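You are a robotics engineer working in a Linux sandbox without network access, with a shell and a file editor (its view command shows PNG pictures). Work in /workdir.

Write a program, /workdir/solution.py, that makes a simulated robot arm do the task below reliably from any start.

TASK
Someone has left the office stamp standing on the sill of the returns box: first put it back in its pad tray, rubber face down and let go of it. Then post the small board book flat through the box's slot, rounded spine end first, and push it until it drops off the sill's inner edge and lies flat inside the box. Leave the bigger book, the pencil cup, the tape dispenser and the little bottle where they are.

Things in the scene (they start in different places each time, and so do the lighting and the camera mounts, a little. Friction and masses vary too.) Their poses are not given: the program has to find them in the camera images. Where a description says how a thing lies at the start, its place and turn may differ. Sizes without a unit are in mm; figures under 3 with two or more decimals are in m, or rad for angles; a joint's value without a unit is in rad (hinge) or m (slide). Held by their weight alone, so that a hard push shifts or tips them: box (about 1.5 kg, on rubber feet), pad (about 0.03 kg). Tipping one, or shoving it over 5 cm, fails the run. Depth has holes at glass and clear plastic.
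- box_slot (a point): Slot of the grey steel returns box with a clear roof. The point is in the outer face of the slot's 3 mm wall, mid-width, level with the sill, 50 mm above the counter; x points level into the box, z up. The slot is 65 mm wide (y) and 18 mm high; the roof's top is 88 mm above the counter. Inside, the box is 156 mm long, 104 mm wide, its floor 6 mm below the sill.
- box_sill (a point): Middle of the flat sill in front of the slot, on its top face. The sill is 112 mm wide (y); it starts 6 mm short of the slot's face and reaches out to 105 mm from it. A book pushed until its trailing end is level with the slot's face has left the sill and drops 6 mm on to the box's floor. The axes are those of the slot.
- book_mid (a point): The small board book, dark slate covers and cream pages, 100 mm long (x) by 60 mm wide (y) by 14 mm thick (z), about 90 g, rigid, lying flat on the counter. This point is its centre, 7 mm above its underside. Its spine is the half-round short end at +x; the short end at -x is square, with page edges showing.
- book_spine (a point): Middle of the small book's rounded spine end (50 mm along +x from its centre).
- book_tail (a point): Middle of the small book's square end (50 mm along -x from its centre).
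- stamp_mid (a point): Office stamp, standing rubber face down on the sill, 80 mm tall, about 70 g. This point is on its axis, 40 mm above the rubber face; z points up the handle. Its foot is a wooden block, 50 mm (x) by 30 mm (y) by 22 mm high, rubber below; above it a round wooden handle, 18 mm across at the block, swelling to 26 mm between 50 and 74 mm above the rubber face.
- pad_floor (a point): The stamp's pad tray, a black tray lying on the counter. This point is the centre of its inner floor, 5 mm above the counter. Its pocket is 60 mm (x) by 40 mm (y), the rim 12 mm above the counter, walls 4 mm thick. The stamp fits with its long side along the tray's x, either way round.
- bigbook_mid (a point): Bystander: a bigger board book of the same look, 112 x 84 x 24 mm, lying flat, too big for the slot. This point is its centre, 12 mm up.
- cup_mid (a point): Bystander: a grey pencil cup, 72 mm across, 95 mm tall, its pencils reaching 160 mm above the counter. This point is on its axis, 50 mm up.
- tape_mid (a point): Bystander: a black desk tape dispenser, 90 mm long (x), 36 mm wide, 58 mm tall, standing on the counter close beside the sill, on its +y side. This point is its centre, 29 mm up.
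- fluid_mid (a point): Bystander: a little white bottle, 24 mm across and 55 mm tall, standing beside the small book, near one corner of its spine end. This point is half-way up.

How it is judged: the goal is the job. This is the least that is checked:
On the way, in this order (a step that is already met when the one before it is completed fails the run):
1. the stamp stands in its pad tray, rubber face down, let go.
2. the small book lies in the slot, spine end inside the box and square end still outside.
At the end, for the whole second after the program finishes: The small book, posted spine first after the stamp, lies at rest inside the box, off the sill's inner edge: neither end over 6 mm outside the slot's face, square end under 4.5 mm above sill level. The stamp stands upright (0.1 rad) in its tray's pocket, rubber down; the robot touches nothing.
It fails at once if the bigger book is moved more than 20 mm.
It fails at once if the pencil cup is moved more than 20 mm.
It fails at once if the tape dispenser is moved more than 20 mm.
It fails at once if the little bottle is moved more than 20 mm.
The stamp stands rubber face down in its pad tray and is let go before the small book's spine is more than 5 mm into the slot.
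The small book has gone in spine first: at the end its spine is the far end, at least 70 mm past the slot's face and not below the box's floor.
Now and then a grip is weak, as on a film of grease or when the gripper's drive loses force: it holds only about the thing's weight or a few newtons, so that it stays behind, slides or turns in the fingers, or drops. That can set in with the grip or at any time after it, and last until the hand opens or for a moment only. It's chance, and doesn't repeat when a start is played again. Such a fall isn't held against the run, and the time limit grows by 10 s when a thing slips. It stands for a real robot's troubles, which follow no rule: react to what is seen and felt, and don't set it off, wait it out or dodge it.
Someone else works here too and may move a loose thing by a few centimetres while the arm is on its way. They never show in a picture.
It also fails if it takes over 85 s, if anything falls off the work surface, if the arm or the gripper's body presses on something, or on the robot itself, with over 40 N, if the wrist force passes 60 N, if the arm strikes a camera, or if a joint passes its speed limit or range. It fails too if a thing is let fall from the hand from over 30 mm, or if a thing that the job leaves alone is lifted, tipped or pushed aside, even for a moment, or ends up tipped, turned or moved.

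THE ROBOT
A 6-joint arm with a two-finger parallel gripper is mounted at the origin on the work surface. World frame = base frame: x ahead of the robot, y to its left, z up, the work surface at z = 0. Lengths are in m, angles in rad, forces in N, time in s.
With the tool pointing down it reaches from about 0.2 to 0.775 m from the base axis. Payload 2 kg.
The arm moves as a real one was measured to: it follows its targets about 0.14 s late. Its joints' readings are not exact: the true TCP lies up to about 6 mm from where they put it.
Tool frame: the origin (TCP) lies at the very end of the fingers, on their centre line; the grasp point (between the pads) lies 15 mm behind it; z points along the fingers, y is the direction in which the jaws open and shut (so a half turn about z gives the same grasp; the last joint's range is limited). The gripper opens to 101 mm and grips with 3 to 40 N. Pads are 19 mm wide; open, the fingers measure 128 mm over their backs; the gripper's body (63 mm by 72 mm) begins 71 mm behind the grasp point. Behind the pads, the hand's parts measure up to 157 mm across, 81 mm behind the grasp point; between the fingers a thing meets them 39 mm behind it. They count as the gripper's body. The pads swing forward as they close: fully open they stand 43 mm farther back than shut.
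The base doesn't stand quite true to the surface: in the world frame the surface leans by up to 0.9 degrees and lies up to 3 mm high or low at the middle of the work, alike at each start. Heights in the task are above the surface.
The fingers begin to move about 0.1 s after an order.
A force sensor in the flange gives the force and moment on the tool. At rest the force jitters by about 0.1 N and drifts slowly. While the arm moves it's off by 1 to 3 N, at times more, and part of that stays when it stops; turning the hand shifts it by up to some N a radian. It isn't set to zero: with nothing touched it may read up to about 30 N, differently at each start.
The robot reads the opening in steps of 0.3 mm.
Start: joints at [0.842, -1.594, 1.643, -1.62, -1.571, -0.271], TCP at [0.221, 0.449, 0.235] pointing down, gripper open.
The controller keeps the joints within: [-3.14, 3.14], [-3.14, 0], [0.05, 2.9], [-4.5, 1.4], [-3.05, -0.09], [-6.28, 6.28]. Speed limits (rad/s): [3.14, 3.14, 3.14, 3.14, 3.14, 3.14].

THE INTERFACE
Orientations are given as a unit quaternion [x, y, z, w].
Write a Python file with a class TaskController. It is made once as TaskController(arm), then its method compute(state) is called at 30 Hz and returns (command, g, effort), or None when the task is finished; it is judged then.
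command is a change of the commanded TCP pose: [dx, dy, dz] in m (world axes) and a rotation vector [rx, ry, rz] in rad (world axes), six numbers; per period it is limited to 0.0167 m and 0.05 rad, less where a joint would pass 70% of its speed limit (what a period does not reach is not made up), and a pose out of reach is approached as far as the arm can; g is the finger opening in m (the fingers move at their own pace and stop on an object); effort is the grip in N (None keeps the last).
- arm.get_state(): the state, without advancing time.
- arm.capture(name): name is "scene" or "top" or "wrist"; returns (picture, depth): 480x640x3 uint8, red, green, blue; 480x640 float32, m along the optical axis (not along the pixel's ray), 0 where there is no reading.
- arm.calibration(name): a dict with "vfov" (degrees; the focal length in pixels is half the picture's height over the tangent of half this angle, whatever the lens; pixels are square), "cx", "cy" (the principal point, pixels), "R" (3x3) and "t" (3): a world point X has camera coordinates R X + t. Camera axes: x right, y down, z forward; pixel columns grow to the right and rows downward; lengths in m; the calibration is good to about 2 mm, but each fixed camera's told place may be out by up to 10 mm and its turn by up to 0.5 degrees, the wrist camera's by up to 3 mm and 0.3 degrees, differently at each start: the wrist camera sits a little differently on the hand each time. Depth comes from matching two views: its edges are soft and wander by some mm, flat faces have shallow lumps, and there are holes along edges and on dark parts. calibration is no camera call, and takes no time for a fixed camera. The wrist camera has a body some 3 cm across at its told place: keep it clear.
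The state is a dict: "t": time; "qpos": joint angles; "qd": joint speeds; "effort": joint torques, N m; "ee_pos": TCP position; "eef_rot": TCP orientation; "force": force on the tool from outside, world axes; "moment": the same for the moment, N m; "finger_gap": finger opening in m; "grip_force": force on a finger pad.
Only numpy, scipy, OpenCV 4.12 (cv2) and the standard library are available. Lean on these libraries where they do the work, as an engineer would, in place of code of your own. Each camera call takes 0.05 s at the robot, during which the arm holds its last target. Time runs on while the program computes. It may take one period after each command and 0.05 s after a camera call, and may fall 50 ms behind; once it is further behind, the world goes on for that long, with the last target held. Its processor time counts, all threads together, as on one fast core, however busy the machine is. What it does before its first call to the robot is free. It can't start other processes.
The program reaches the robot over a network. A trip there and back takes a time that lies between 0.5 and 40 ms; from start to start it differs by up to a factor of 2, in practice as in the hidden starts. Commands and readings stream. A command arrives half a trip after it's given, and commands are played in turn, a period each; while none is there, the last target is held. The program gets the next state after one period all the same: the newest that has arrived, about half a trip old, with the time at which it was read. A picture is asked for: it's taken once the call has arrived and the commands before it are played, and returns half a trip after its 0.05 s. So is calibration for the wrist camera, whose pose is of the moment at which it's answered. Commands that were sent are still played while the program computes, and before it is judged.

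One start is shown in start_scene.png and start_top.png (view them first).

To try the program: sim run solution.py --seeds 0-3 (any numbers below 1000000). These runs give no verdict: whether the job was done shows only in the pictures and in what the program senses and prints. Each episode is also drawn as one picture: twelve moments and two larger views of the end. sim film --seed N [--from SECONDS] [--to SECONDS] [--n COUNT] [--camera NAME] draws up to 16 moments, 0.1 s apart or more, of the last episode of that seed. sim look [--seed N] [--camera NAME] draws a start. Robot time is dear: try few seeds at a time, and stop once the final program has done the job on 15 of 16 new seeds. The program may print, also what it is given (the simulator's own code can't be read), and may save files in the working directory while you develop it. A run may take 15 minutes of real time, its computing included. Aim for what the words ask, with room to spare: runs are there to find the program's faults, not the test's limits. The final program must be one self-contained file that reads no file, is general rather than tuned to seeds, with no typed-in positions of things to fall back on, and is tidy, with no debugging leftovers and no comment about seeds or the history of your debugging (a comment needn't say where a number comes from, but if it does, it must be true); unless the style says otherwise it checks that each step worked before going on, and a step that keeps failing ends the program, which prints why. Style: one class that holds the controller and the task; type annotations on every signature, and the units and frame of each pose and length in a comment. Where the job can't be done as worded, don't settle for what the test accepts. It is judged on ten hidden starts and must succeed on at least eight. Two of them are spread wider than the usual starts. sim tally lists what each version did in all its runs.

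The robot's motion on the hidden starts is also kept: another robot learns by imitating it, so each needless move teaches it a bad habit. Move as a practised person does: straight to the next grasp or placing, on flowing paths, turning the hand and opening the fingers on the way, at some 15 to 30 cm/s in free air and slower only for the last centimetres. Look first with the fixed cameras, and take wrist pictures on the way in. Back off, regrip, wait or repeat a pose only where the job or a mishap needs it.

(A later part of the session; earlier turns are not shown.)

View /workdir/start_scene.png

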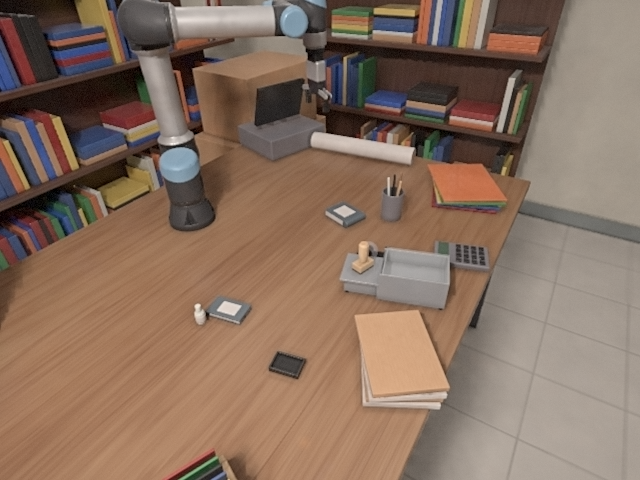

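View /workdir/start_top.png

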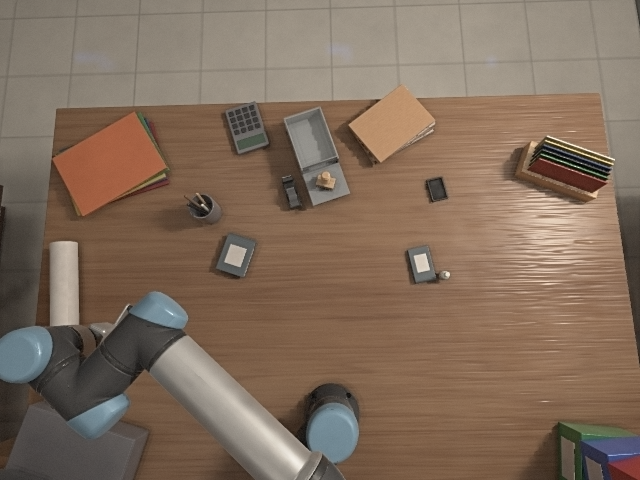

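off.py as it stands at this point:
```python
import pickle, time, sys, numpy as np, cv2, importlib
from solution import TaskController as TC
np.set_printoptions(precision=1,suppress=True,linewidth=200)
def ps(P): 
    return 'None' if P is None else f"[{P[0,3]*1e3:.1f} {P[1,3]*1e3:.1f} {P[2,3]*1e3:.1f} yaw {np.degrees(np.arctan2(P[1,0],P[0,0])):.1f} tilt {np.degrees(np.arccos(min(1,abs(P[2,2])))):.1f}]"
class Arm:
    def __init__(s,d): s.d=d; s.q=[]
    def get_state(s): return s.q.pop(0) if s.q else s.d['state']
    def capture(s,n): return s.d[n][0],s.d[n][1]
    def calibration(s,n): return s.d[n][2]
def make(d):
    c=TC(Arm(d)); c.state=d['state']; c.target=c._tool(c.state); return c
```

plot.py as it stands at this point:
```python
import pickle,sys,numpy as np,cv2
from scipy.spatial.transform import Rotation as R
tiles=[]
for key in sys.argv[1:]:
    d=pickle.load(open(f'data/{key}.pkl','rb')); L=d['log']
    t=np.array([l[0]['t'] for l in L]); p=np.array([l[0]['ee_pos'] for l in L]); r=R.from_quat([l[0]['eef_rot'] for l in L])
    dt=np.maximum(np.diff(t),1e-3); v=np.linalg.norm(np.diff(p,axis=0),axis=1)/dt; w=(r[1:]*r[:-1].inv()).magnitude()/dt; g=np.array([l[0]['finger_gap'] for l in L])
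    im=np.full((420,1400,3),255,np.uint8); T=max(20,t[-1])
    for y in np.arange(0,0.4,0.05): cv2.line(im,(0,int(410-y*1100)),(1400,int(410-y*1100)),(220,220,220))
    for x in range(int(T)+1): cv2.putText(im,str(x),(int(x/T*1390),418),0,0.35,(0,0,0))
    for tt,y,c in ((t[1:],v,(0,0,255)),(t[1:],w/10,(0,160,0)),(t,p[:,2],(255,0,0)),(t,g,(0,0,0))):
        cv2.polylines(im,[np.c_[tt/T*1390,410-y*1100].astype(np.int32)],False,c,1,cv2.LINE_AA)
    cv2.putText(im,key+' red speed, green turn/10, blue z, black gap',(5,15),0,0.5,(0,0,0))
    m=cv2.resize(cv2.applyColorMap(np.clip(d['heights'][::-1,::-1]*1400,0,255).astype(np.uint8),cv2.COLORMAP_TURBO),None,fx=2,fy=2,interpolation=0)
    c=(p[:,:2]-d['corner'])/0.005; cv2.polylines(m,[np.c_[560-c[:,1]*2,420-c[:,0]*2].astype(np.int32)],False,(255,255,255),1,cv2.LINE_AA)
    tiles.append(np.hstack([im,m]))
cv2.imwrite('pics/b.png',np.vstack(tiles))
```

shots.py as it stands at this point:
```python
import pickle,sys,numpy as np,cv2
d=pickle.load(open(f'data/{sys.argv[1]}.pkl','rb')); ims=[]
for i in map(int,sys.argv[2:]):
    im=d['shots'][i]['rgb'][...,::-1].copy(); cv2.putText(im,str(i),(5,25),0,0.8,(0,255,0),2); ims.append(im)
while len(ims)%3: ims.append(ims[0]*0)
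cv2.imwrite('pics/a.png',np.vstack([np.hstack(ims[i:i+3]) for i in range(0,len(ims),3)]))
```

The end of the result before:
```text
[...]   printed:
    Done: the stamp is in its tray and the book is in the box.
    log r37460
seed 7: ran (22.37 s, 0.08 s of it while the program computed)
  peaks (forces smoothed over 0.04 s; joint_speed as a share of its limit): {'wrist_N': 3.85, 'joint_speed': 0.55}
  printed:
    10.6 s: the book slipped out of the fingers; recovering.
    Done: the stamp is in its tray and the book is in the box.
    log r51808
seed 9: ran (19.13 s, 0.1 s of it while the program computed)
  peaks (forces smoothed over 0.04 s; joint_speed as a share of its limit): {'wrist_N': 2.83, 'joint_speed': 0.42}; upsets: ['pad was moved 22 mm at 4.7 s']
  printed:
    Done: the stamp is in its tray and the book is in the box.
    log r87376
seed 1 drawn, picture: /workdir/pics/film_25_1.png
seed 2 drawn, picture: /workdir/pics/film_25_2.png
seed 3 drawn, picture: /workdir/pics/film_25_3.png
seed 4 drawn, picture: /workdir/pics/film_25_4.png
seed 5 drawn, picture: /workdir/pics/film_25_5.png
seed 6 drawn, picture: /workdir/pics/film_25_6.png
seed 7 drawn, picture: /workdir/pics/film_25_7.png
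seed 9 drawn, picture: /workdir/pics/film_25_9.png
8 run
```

```bash
cd /workdir; cat > audit.py <<'E'
"""End-state audit and timing check from the logged pictures."""
import pickle,sys,numpy as np,cv2
from off import *
def replay(d,i):
    sh=d['shots'][i]; c=TC(Arm({sh['name']:(sh['rgb'],sh['dep'].copy(),d['cal'][sh['name']]),'state':sh['after']})); c.arm.q=[sh['before'],sh['after']]
    c.mount=sh['mount']; c.poses={k:p.copy() for k,p in sh['poses'].items()}; c.holding=sh['holding']; c.held=sh['held']; c.state=sh['after']
    return c,c._look(sh['name'])
if __name__=='__main__':
  tiles=[]
  for key in sys.argv[1:]:
    d=pickle.load(open(f'data/{key}.pkl','rb')); n=len(d['shots']); out=key
    c,v=replay(d,n-1); box=c._find_box(v,c.poses['box'],0.04); zs=box[2,3]
    # label seen through the roof, assuming the book lies on the floor
    g=c._grid((0.004,0.09),(-0.035,0.035),0.00025); px,_=c._project(v.lens,np.linalg.inv(box@c._pose((0,0,0.008)))@v.camera,g)
    im=cv2.remap(d['shots'][-1]['rgb'],px,None,cv2.INTER_LINEAR).astype(np.float32).sum(2)
    from scipy.ndimage import gaussian_filter1d as gf
    k=gf(im[100:180].mean(0),2,order=1)[30:].argmax()+30; pr=gf(im[:,k+20:k+80].mean(1),2,order=1)
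    out+=f' label x {g[0,k,0]*1e3:.1f} y {(g[pr.argmax(),0,1]+g[pr.argmin(),0,1])*500:.1f}'
    ib=[i for i,s in enumerate(d['shots']) if s['holding']=='book'][-1]; c2,v2=replay(d,ib); b2=c2._find_box(v2,c2.poses['box'],0.04)
    e=np.linalg.inv(box)@b2; s=d['shots'][ib]; dt=s['after']['t']-s['before']['t']
    out+=f' | feed box err {e[:3,3]*1e3} yaw {np.degrees(e[1,0]):.2f} dt {dt:.3f} vz {(s["after"]["ee_pos"]-s["before"]["ee_pos"])[2]/dt:.2f}'
    i=[i for i,s in enumerate(d['shots']) if s['holding']=='stamp'][-1]+1; c3,v3=replay(d,i); c3._update('tray',v3,0.02); c3._update('stamp',v3)
    out+=' | stamp in tray '+ps(np.linalg.inv(c3.poses['tray'])@c3.poses['stamp'])+f" NF {sum('NOT FOUND' in l for l in d['lines'])} maxF {max(float(l.split('maxF ')[1].split()[0]) for l in d['lines'] if 'maxF' in l and 'inf' not in l)}"
    print(out)
    t=np.hstack([d['shots'][i]['rgb'][90:330,160:400],d['shots'][-1]['rgb'][0:240,160:400]])[...,::-1].copy(); cv2.putText(t,key,(3,18),0,0.6,(0,255,0),2); tiles.append(t)
  while len(tiles)%4: tiles.append(tiles[0]*0)
  cv2.imwrite('pics/a.png',np.vstack([np.hstack(tiles[i:i+4]) for i in range(0,len(tiles),4)]))
E
K="r37456 r73326 r14260 r95568 r56476 r37460 r51808 r87376"; python3 audit.py $K; python3 plot.py r73326 r95568 r37460 r51808
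python3 - <<'E'
import pickle,numpy as np
d=pickle.load(open('data/r51808.pkl','rb')); print('\n'.join(l for l in d['lines'] if 9<float(l.split()[0])<15))
for l in d['log']:
    if 9.9<l[0]['t']<10.9: print(round(l[0]['t'],2),round(l[0]['finger_gap']*1e3,1),round(l[0]['grip_force'],1),l[0]['ee_pos'].round(3))
for k,t0 in (('r73326',4.3),('r14260',4.8),('r87376',4.7),('r29672',4.8)):
    d=pickle.load(open(f'data/{k}.pkl','rb')); l=min(d['log'],key=lambda l:abs(l[0]['t']-t0)); tr=d['shots'][4]['poses']['tray'][:3,3]; print(k,(l[0]['ee_pos']-tr).round(3),np.linalg.norm(l[0]['ee_pos']-tr).round(3),[round(s['before']['t'],2) for s in d['shots'][4:6]])
E
```

View /workdir/pics/a.png

View /workdir/pics/b.png

```text
r37456 label x 20.0 y 0.4 | feed box err [ 1.7  0.1 -0.3] yaw 0.06 dt 0.067 vz -0.08 | stamp in tray [-0.2 -0.3 -1.1 yaw -0.1 tilt 0.0] NF 0 maxF 2.0
r73326 label x 19.3 y -1.7 | feed box err [ 1.5 -0.1 -1.1] yaw -0.18 dt 0.075 vz -0.08 | stamp in tray [0.1 0.1 -1.1 yaw -0.6 tilt 0.0] NF 0 maxF 6.4
r14260 label x 20.3 y -0.2 | feed box err [ 0.9 -0.1 -0.5] yaw -0.16 dt 0.067 vz -0.09 | stamp in tray [-0.1 -0.0 -1.2 yaw 1.1 tilt 0.0] NF 0 maxF 3.6
r95568 label x 20.0 y -0.7 | feed box err [ 1.2 -0.  -0.4] yaw -0.02 dt 0.075 vz -0.08 | stamp in tray [-0.4 0.1 -1.3 yaw -176.5 tilt 0.0] NF 0 maxF 3.0
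r56476 label x 19.8 y -1.1 | feed box err [ 0.4  0.1 -0.6] yaw 0.01 dt 0.067 vz -0.08 | stamp in tray [0.3 -1.4 -1.3 yaw -0.5 tilt 0.0] NF 0 maxF 2.6
r37460 label x 20.0 y -1.1 | feed box err [ 1.2  0.  -0.2] yaw 0.02 dt 0.075 vz -0.08 | stamp in tray [-0.1 -0.2 -0.9 yaw -180.0 tilt 0.0] NF 0 maxF 3.0
r51808 label x 20.5 y -0.6 | feed box err [ 1.5  0.3 -0.3] yaw 0.17 dt 0.067 vz -0.08 | stamp in tray [-0.6 -0.6 -1.0 yaw 1.3 tilt 0.0] NF 1 maxF 2.6
r87376 label x 19.3 y 0.1 | feed box err [ 1.1  0.3 -0.5] yaw 0.01 dt 0.067 vz -0.09 | stamp in tray [-5.3 -4.0 -1.4 yaw -2.5 tilt 0.0] NF 1 maxF 3.0
9.39 look#8 wrist tcp [470.2 -244.7 30.1 y-176.5 t10.2]
9.39     book [472.2 -244.7 8.1 y-176.3 t0.8] d[-0.4 -0.2 0.2 y-0.0 t0.0]
9.86 finish limit 7.0 hit False maxF 1.3 end [0.2 1.2 0.4] err 5.5
10.26 grasped book gap 59.3 grip 16.0
10.59 RECOVER
11.66 finish limit inf hit False maxF 3.3 end [ 0.1  0.3 -0.8] err 0.6
11.66 look#9 wrist tcp [453.3 -212.2 135.1 y-170.1 t10.2]
11.66     box NOT FOUND
11.66     book [472.0 -244.1 8.1 y-175.9 t0.8] d[-1.6 2.9 -18.2 y0.2 t0.0]
12.06 look#10 wrist tcp [459.4 -223.6 114.6 y-171.3 t10.2]
12.06     book [472.1 -244.4 7.4 y-175.9 t0.8] d[-0.2 0.2 -0.7 y-0.0 t0.0]
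12.69 look#11 wrist tcp [469.9 -244.3 29.3 y-176.0 t10.3]
12.69     book [472.2 -244.0 8.1 y-175.9 t0.8] d[-0.0 -0.4 0.7 y-0.0 t0.0]
13.16 finish limit 7.0 hit False maxF 1.0 end [ 0.3 -0.1 -0.2] err 4.9
13.56 grasped book gap 59.3 grip 16.1
9.93 84.0 0.0 [ 0.47  -0.245 -0.003]
9.96 84.0 0.0 [ 0.47  -0.245 -0.004]
9.99 82.9 0.0 [ 0.47  -0.245 -0.005]
10.03 79.1 0.0 [ 0.47  -0.245 -0.005]
10.06 74.8 0.0 [ 0.47  -0.245 -0.005]
10.09 70.5 0.0 [ 0.47  -0.245 -0.006]
10.12 66.4 0.0 [ 0.47  -0.245 -0.006]
10.16 62.1 0.0 [ 0.47  -0.245 -0.006]
10.19 59.3 15.7 [ 0.47  -0.245 -0.006]
10.22 59.3 16.0 [ 0.47  -0.245 -0.006]
10.26 59.3 16.0 [ 0.47  -0.245 -0.006]
10.29 59.3 16.0 [ 0.47  -0.245 -0.006]
10.32 59.3 16.1 [ 0.47  -0.245 -0.006]
10.36 59.3 17.6 [ 0.47  -0.245 -0.005]
10.39 59.6 9.1 [ 0.47  -0.245 -0.005]
10.43 59.9 5.6 [ 0.47  -0.245 -0.004]
10.46 59.9 4.5 [ 0.47  -0.245 -0.002]
10.49 59.9 3.3 [ 0.47  -0.245  0.001]
10.53 59.3 3.2 [ 0.47  -0.244  0.004]
10.56 54.7 0.0 [ 0.469 -0.243  0.008]
10.59 48.8 0.0 [ 0.468 -0.241  0.013]
10.62 42.8 0.0 [ 0.467 -0.239  0.017]
10.66 36.6 0.0 [ 0.465 -0.235  0.021]
10.69 30.1 0.0 [ 0.462 -0.23   0.025]
10.72 23.6 0.0 [ 0.46  -0.225  0.028]
10.76 17.1 0.0 [ 0.458 -0.221  0.031]
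10.79 10.3 0.0 [ 0.457 -0.218  0.032]
10.82 3.3 0.0 [ 0.455 -0.216  0.034]
10.86 0.3 0.0 [ 0.455 -0.215  0.035]
10.89 1.4 0.0 [ 0.454 -0.214  0.036]
r73326 [-0.045 -0.126  0.128] 0.186 [4.58, 5.08]
r14260 [0.078 0.25  0.128] 0.291 [5.53, 5.94]
r87376 [ 0.066 -0.106  0.129] 0.18 [4.92, 5.35]
r29672 [0.03  0.142 0.129] 0.194 [5.07, 5.37]
```

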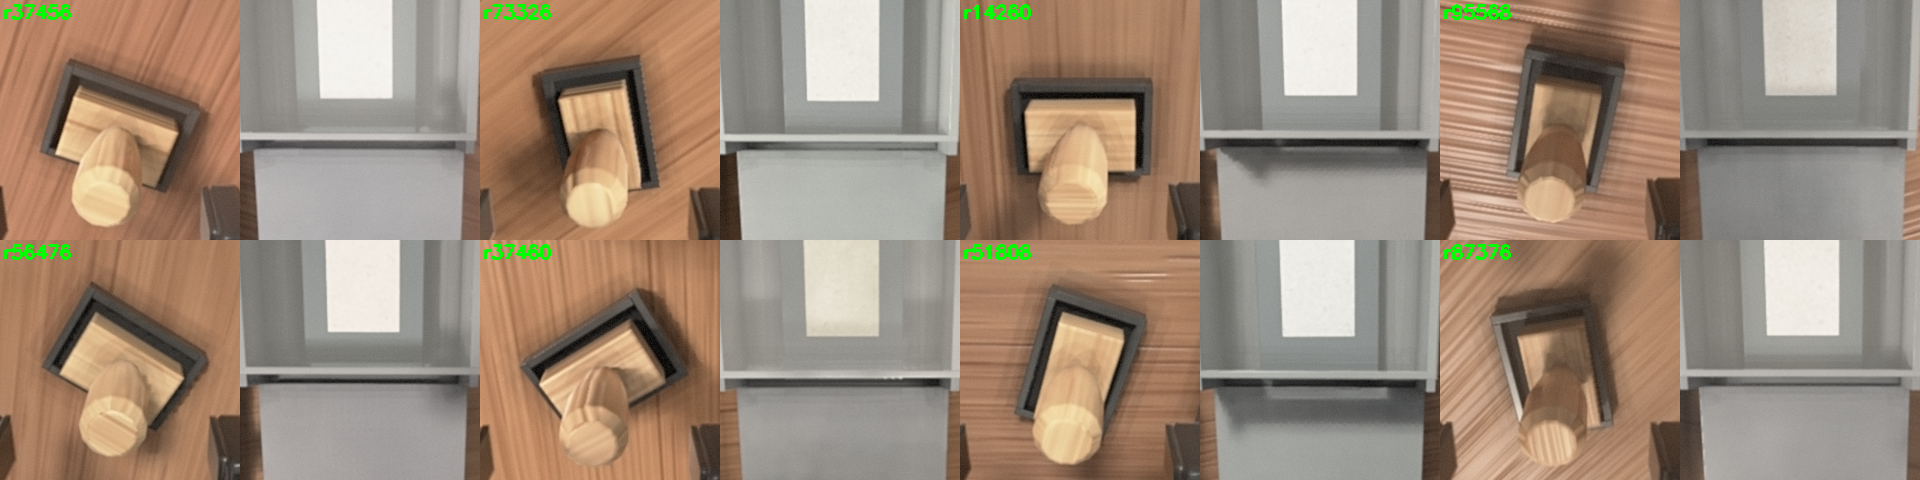

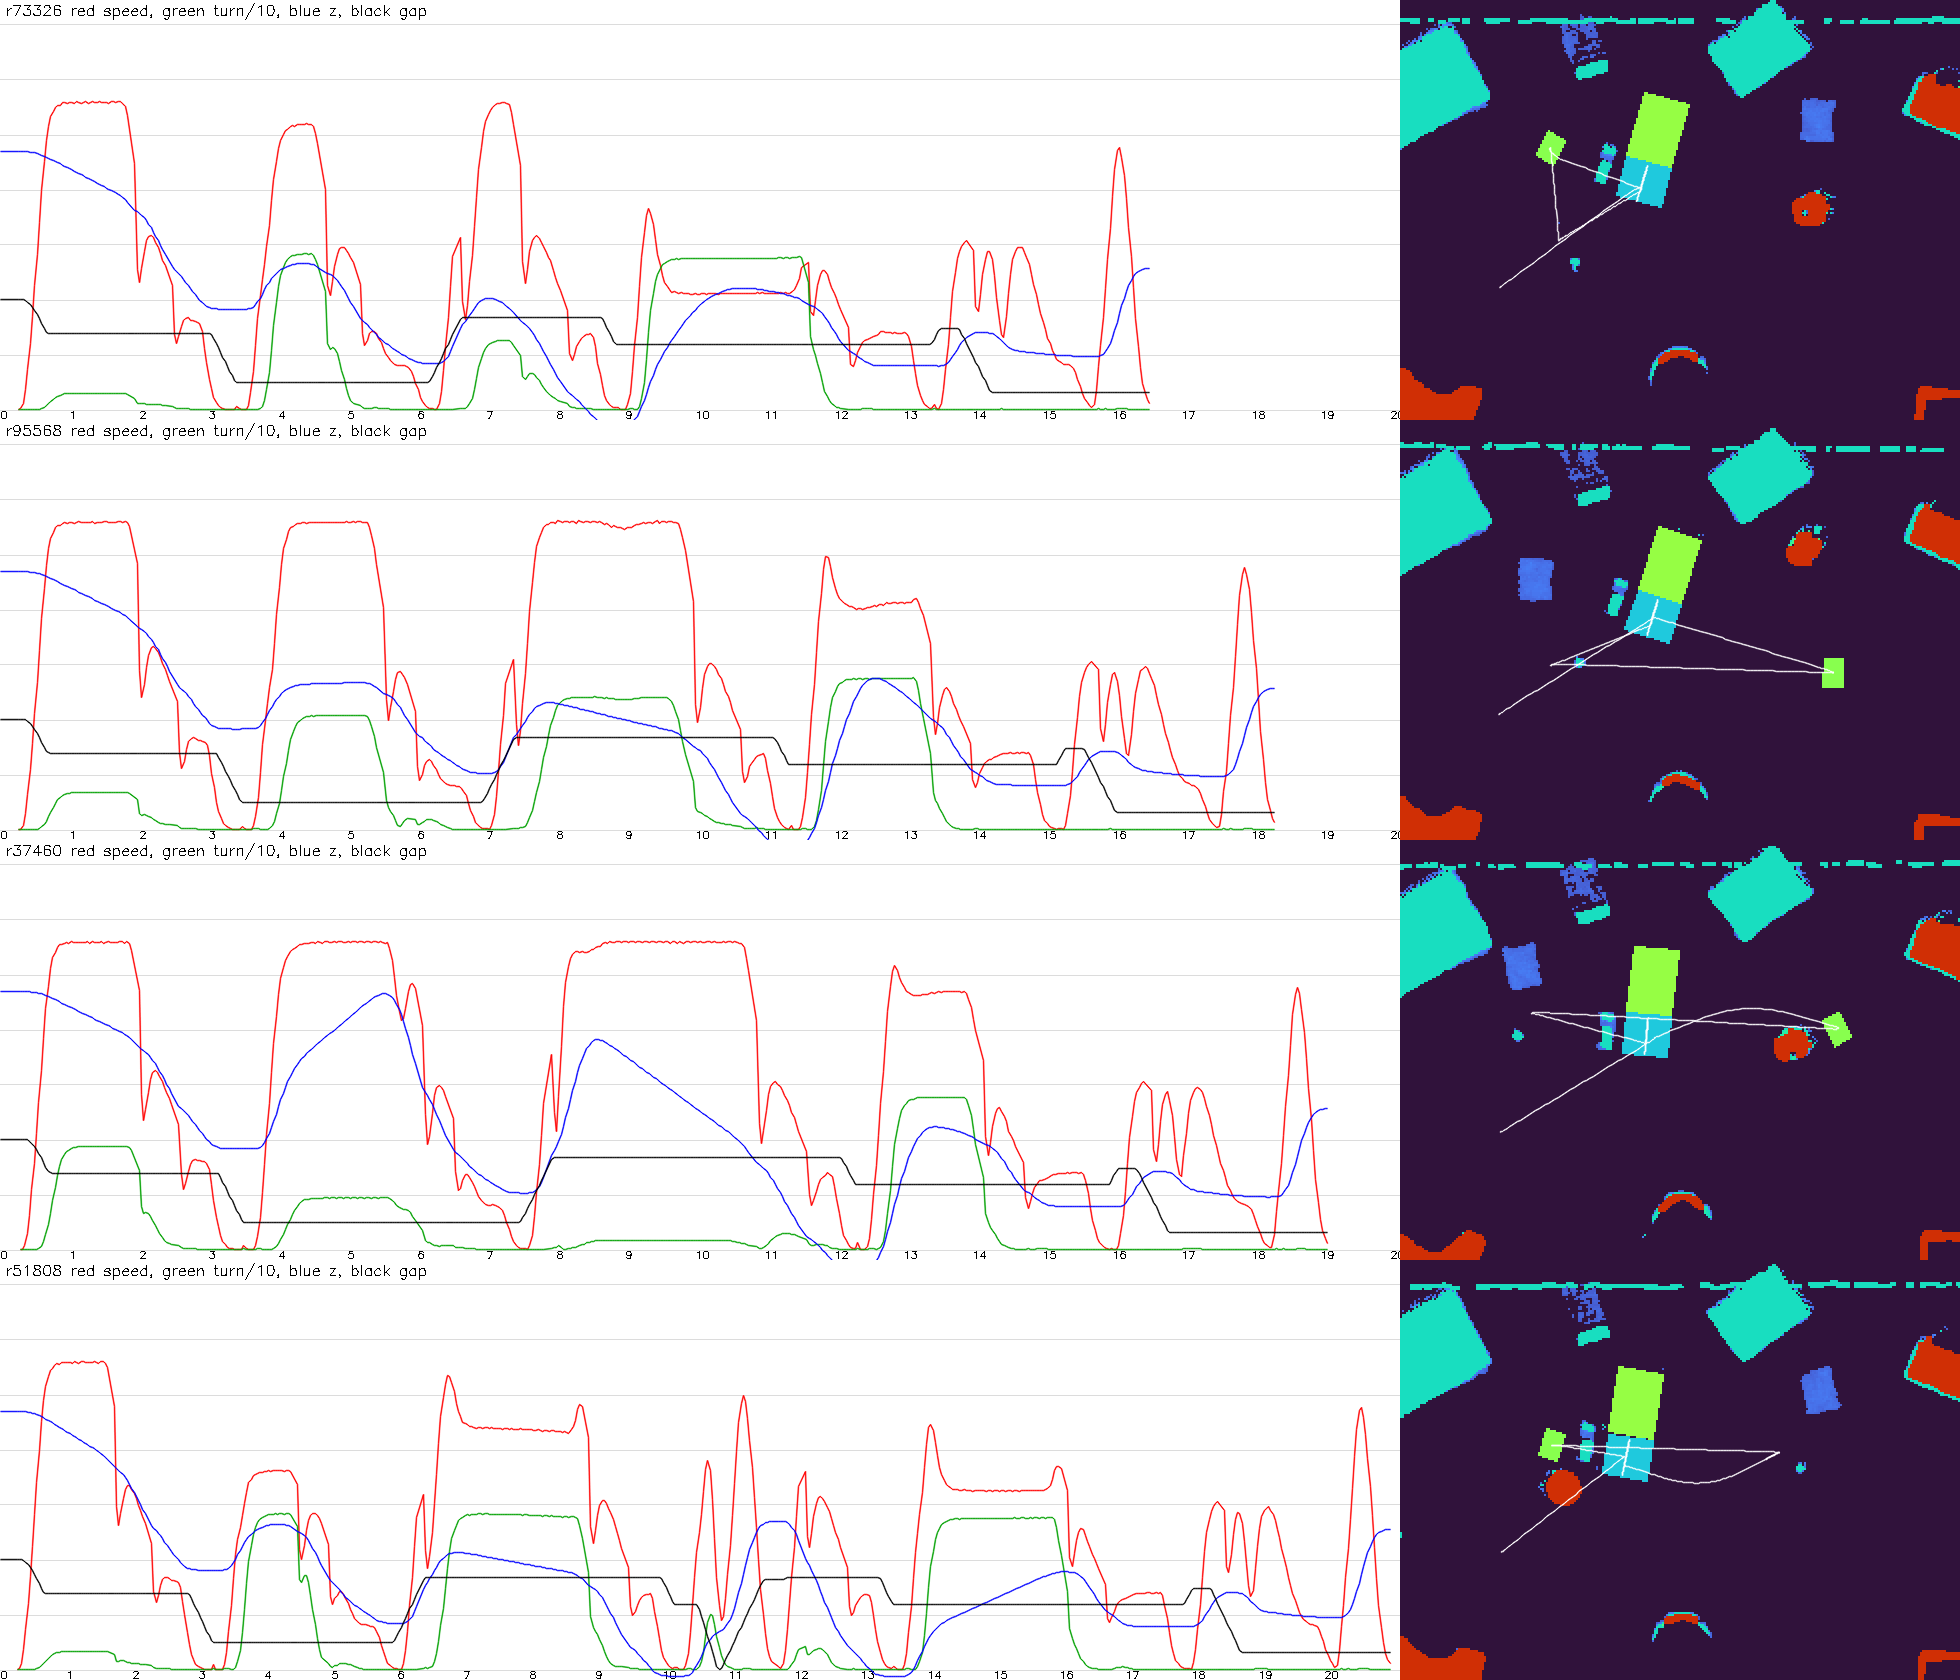

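```bash
cd /workdir; python3 - <<'E'
import pickle,numpy as np
np.set_printoptions(precision=2,suppress=True,linewidth=200)
d=pickle.load(open('data/r73326.pkl','rb')); print('\n'.join(l for l in d['lines'] if float(l.split()[0])>12))
box=d['shots'][-1]['poses']['box']; f0=None
for l in d['log']:
    if 14.4<l[0]['t']<15.8:
        f0=l[0]['force'] if f0 is None else f0; print(round(l[0]['t'],2),(np.linalg.inv(box)@np.r_[l[0]['ee_pos'],1])[:3]*1e3,(l[0]['force']-f0)@box[:3,:3])
d=pickle.load(open('data/r87376.pkl','rb')); print('\n'.join(l for l in d['lines'] if 4<float(l.split()[0])<8))
d=pickle.load(open('data/r95568.pkl','rb')); q=np.array([l[0]['qd'] for l in d['log']]); i=np.abs(q).max(1).argmax(); print(d['log'][i][0]['t'],q[i])
E
python3 shots.py r87376 4 5 6
```

View /workdir/pics/a.png

```text
12.10 look#10 wrist tcp [462.3 96.6 60.1 y-16.6 t9.6]
12.10     held [-0.3 0.0 -14.1 y0.0 t9.9] -> [-0.3 0.0 -14.1 y0.0 t9.9]
12.10     box [535.7 76.0 45.4 y-16.7 t1.2] d[1.0 2.1 -0.8 y0.2 t0.1]
13.28 finish limit 7.0 hit False maxF 6.4 end [-2.5  1.6  5.7] err 0.4
13.91 look#11 wrist tcp [486.8 90.8 66.8 y-16.5 t9.5]
13.91     box [533.0 77.1 46.3 y-16.6 t1.2] d[-2.9 0.3 0.9 y0.1 t0.0]
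13.91     book [513.9 82.9 53.4 y-16.6 t1.2] d[0.1 0.2 -0.6 y0.1 t0.1]
15.64 finish limit 7.0 hit False maxF 4.1 end [-1.7  0.8  1.4] err 0.5
16.54 finish limit inf hit False maxF 3.3 end [ 1.2 -0.7 -1. ] err 0.4
16.54 look#12 wrist tcp [486.6 91.0 128.7 y-16.4 t9.4]
16.54     box [534.3 76.5 46.4 y-16.5 t1.2] d[1.4 -0.2 0.1 y0.0 t0.0]
14.41 [-101.62    0.08   16.  ] [0. 0. 0.]
14.44 [-100.83    0.08   13.94] [-0.41 -0.01  0.49]
14.47 [-98.81   0.07  11.96] [-0.47 -0.31 -0.32]
14.51 [-95.69   0.06  10.29] [-0.35 -0.11 -1.  ]
14.54 [-91.78   0.05   8.99] [-1.05 -0.61 -1.22]
14.57 [-87.33   0.04   8.02] [-0.65  0.47 -0.27]
14.61 [-82.57   0.04   7.35] [ 0.47  0.48 -0.5 ]
14.64 [-77.66   0.03   6.89] [-4.14  1.21  0.79]
14.68 [-72.74   0.03   6.56] [-0.24  0.74  0.23]
14.71 [-67.84   0.03   6.33] [0.38 1.14 0.04]
14.74 [-63.07   0.03   6.14] [-0.12  0.22  1.04]
14.78 [-58.47   0.02   5.96] [-0.55  0.36  0.97]
14.81 [-54.07   0.02   5.79] [0.31 0.12 0.15]
14.84 [-49.97   0.01   5.61] [ 0.34  0.13 -0.3 ]
14.88 [-46.16   0.     5.42] [ 0.6   0.11 -0.23]
14.91 [-42.67  -0.01   5.2 ] [-0.03  0.2  -0.31]
14.94 [-39.47  -0.02   4.99] [ 0.57 -0.74 -0.73]
14.97 [-36.56  -0.03   4.77] [-0.16 -0.65 -0.28]
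15.01 [-33.91  -0.04   4.57] [ 0.1  -0.16 -0.04]
15.04 [-31.49  -0.04   4.38] [ 0.22 -0.21 -0.17]
15.07 [-29.32  -0.04   4.17] [ 0.39  0.12 -0.43]
15.11 [-27.32  -0.04   3.99] [-0.71  0.1  -0.41]
15.14 [-25.51  -0.04   3.83] [0.65 0.26 0.11]
15.18 [-23.85  -0.04   3.68] [-0.43  0.41 -0.57]
15.21 [-22.32  -0.04   3.53] [ 0.49  0.96 -0.63]
15.24 [-20.85  -0.03   3.4 ] [-0.03  0.24 -0.13]
15.28 [-19.42  -0.03   3.28] [-0.26 -0.02 -0.38]
15.31 [-18.04  -0.03   3.15] [0.11 0.42 0.43]
15.34 [-16.67  -0.02   3.03] [0.1  0.47 0.68]
15.38 [-15.31  -0.02   2.92] [-0.36  0.72  0.66]
15.41 [-13.99  -0.01   2.8 ] [0.52 0.12 0.91]
15.44 [-12.74  -0.02   2.68] [0.28 0.42 0.86]
15.47 [-11.62  -0.02   2.58] [-0.31 -0.24  0.54]
15.51 [-10.71  -0.03   2.51] [-0.61  0.67  0.76]
15.54 [-10.    -0.03   2.42] [-0.38  0.07  0.21]
15.57 [-9.5  -0.03  2.34] [-0.56  0.32  0.47]
15.61 [-9.17 -0.03  2.3 ] [-0.31  0.27  0.68]
15.64 [-8.94 -0.03  2.28] [-0.3   0.1   0.69]
15.68 [-8.81 -0.02  2.27] [0.   0.56 0.5 ]
15.71 [-8.74 -0.03  2.27] [0.28 0.09 0.23]
15.74 [-8.91 -0.    2.28] [ 0.87  0.39 -0.14]
15.78 [-9.5  -0.03  2.35] [ 1.35  0.46 -0.55]
4.92 look#4 wrist tcp [383.9 184.4 128.6 y-41.8 t0.2]
4.92     held [-0.1 0.1 44.8 y-7.8 t0.0] -> [0.0 -0.4 44.5 y-8.7 t0.0]
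4.92     tray NOT FOUND
5.35 look#5 wrist tcp [356.1 229.2 98.4 y-47.4 t0.0]
5.35     held [0.0 -0.4 44.5 y-8.7 t0.0] -> [0.0 -0.2 44.6 y-9.1 t0.0]
5.35     tray [328.6 225.1 1.3 y-36.6 t1.4] d[-12.9 -22.5 -3.7 y3.1 t1.4]
6.55 finish limit 4.5 hit False maxF 0.8 end [-0.1 -0.3  0.5] err 0.4
7.02 look#6 wrist tcp [328.7 225.8 64.4 y-45.7 t1.4]
7.02     tray [335.2 225.0 2.1 y-34.0 t1.4] d[5.4 3.9 0.9 y2.5 t0.0]
7.02     stamp [328.6 224.6 0.8 y-36.5 t1.4] d[0.3 -0.2 -1.1 y0.1 t0.1]
9.0583 [ 1.01  0.29 -0.16  0.01 -0.17  2.18]
```

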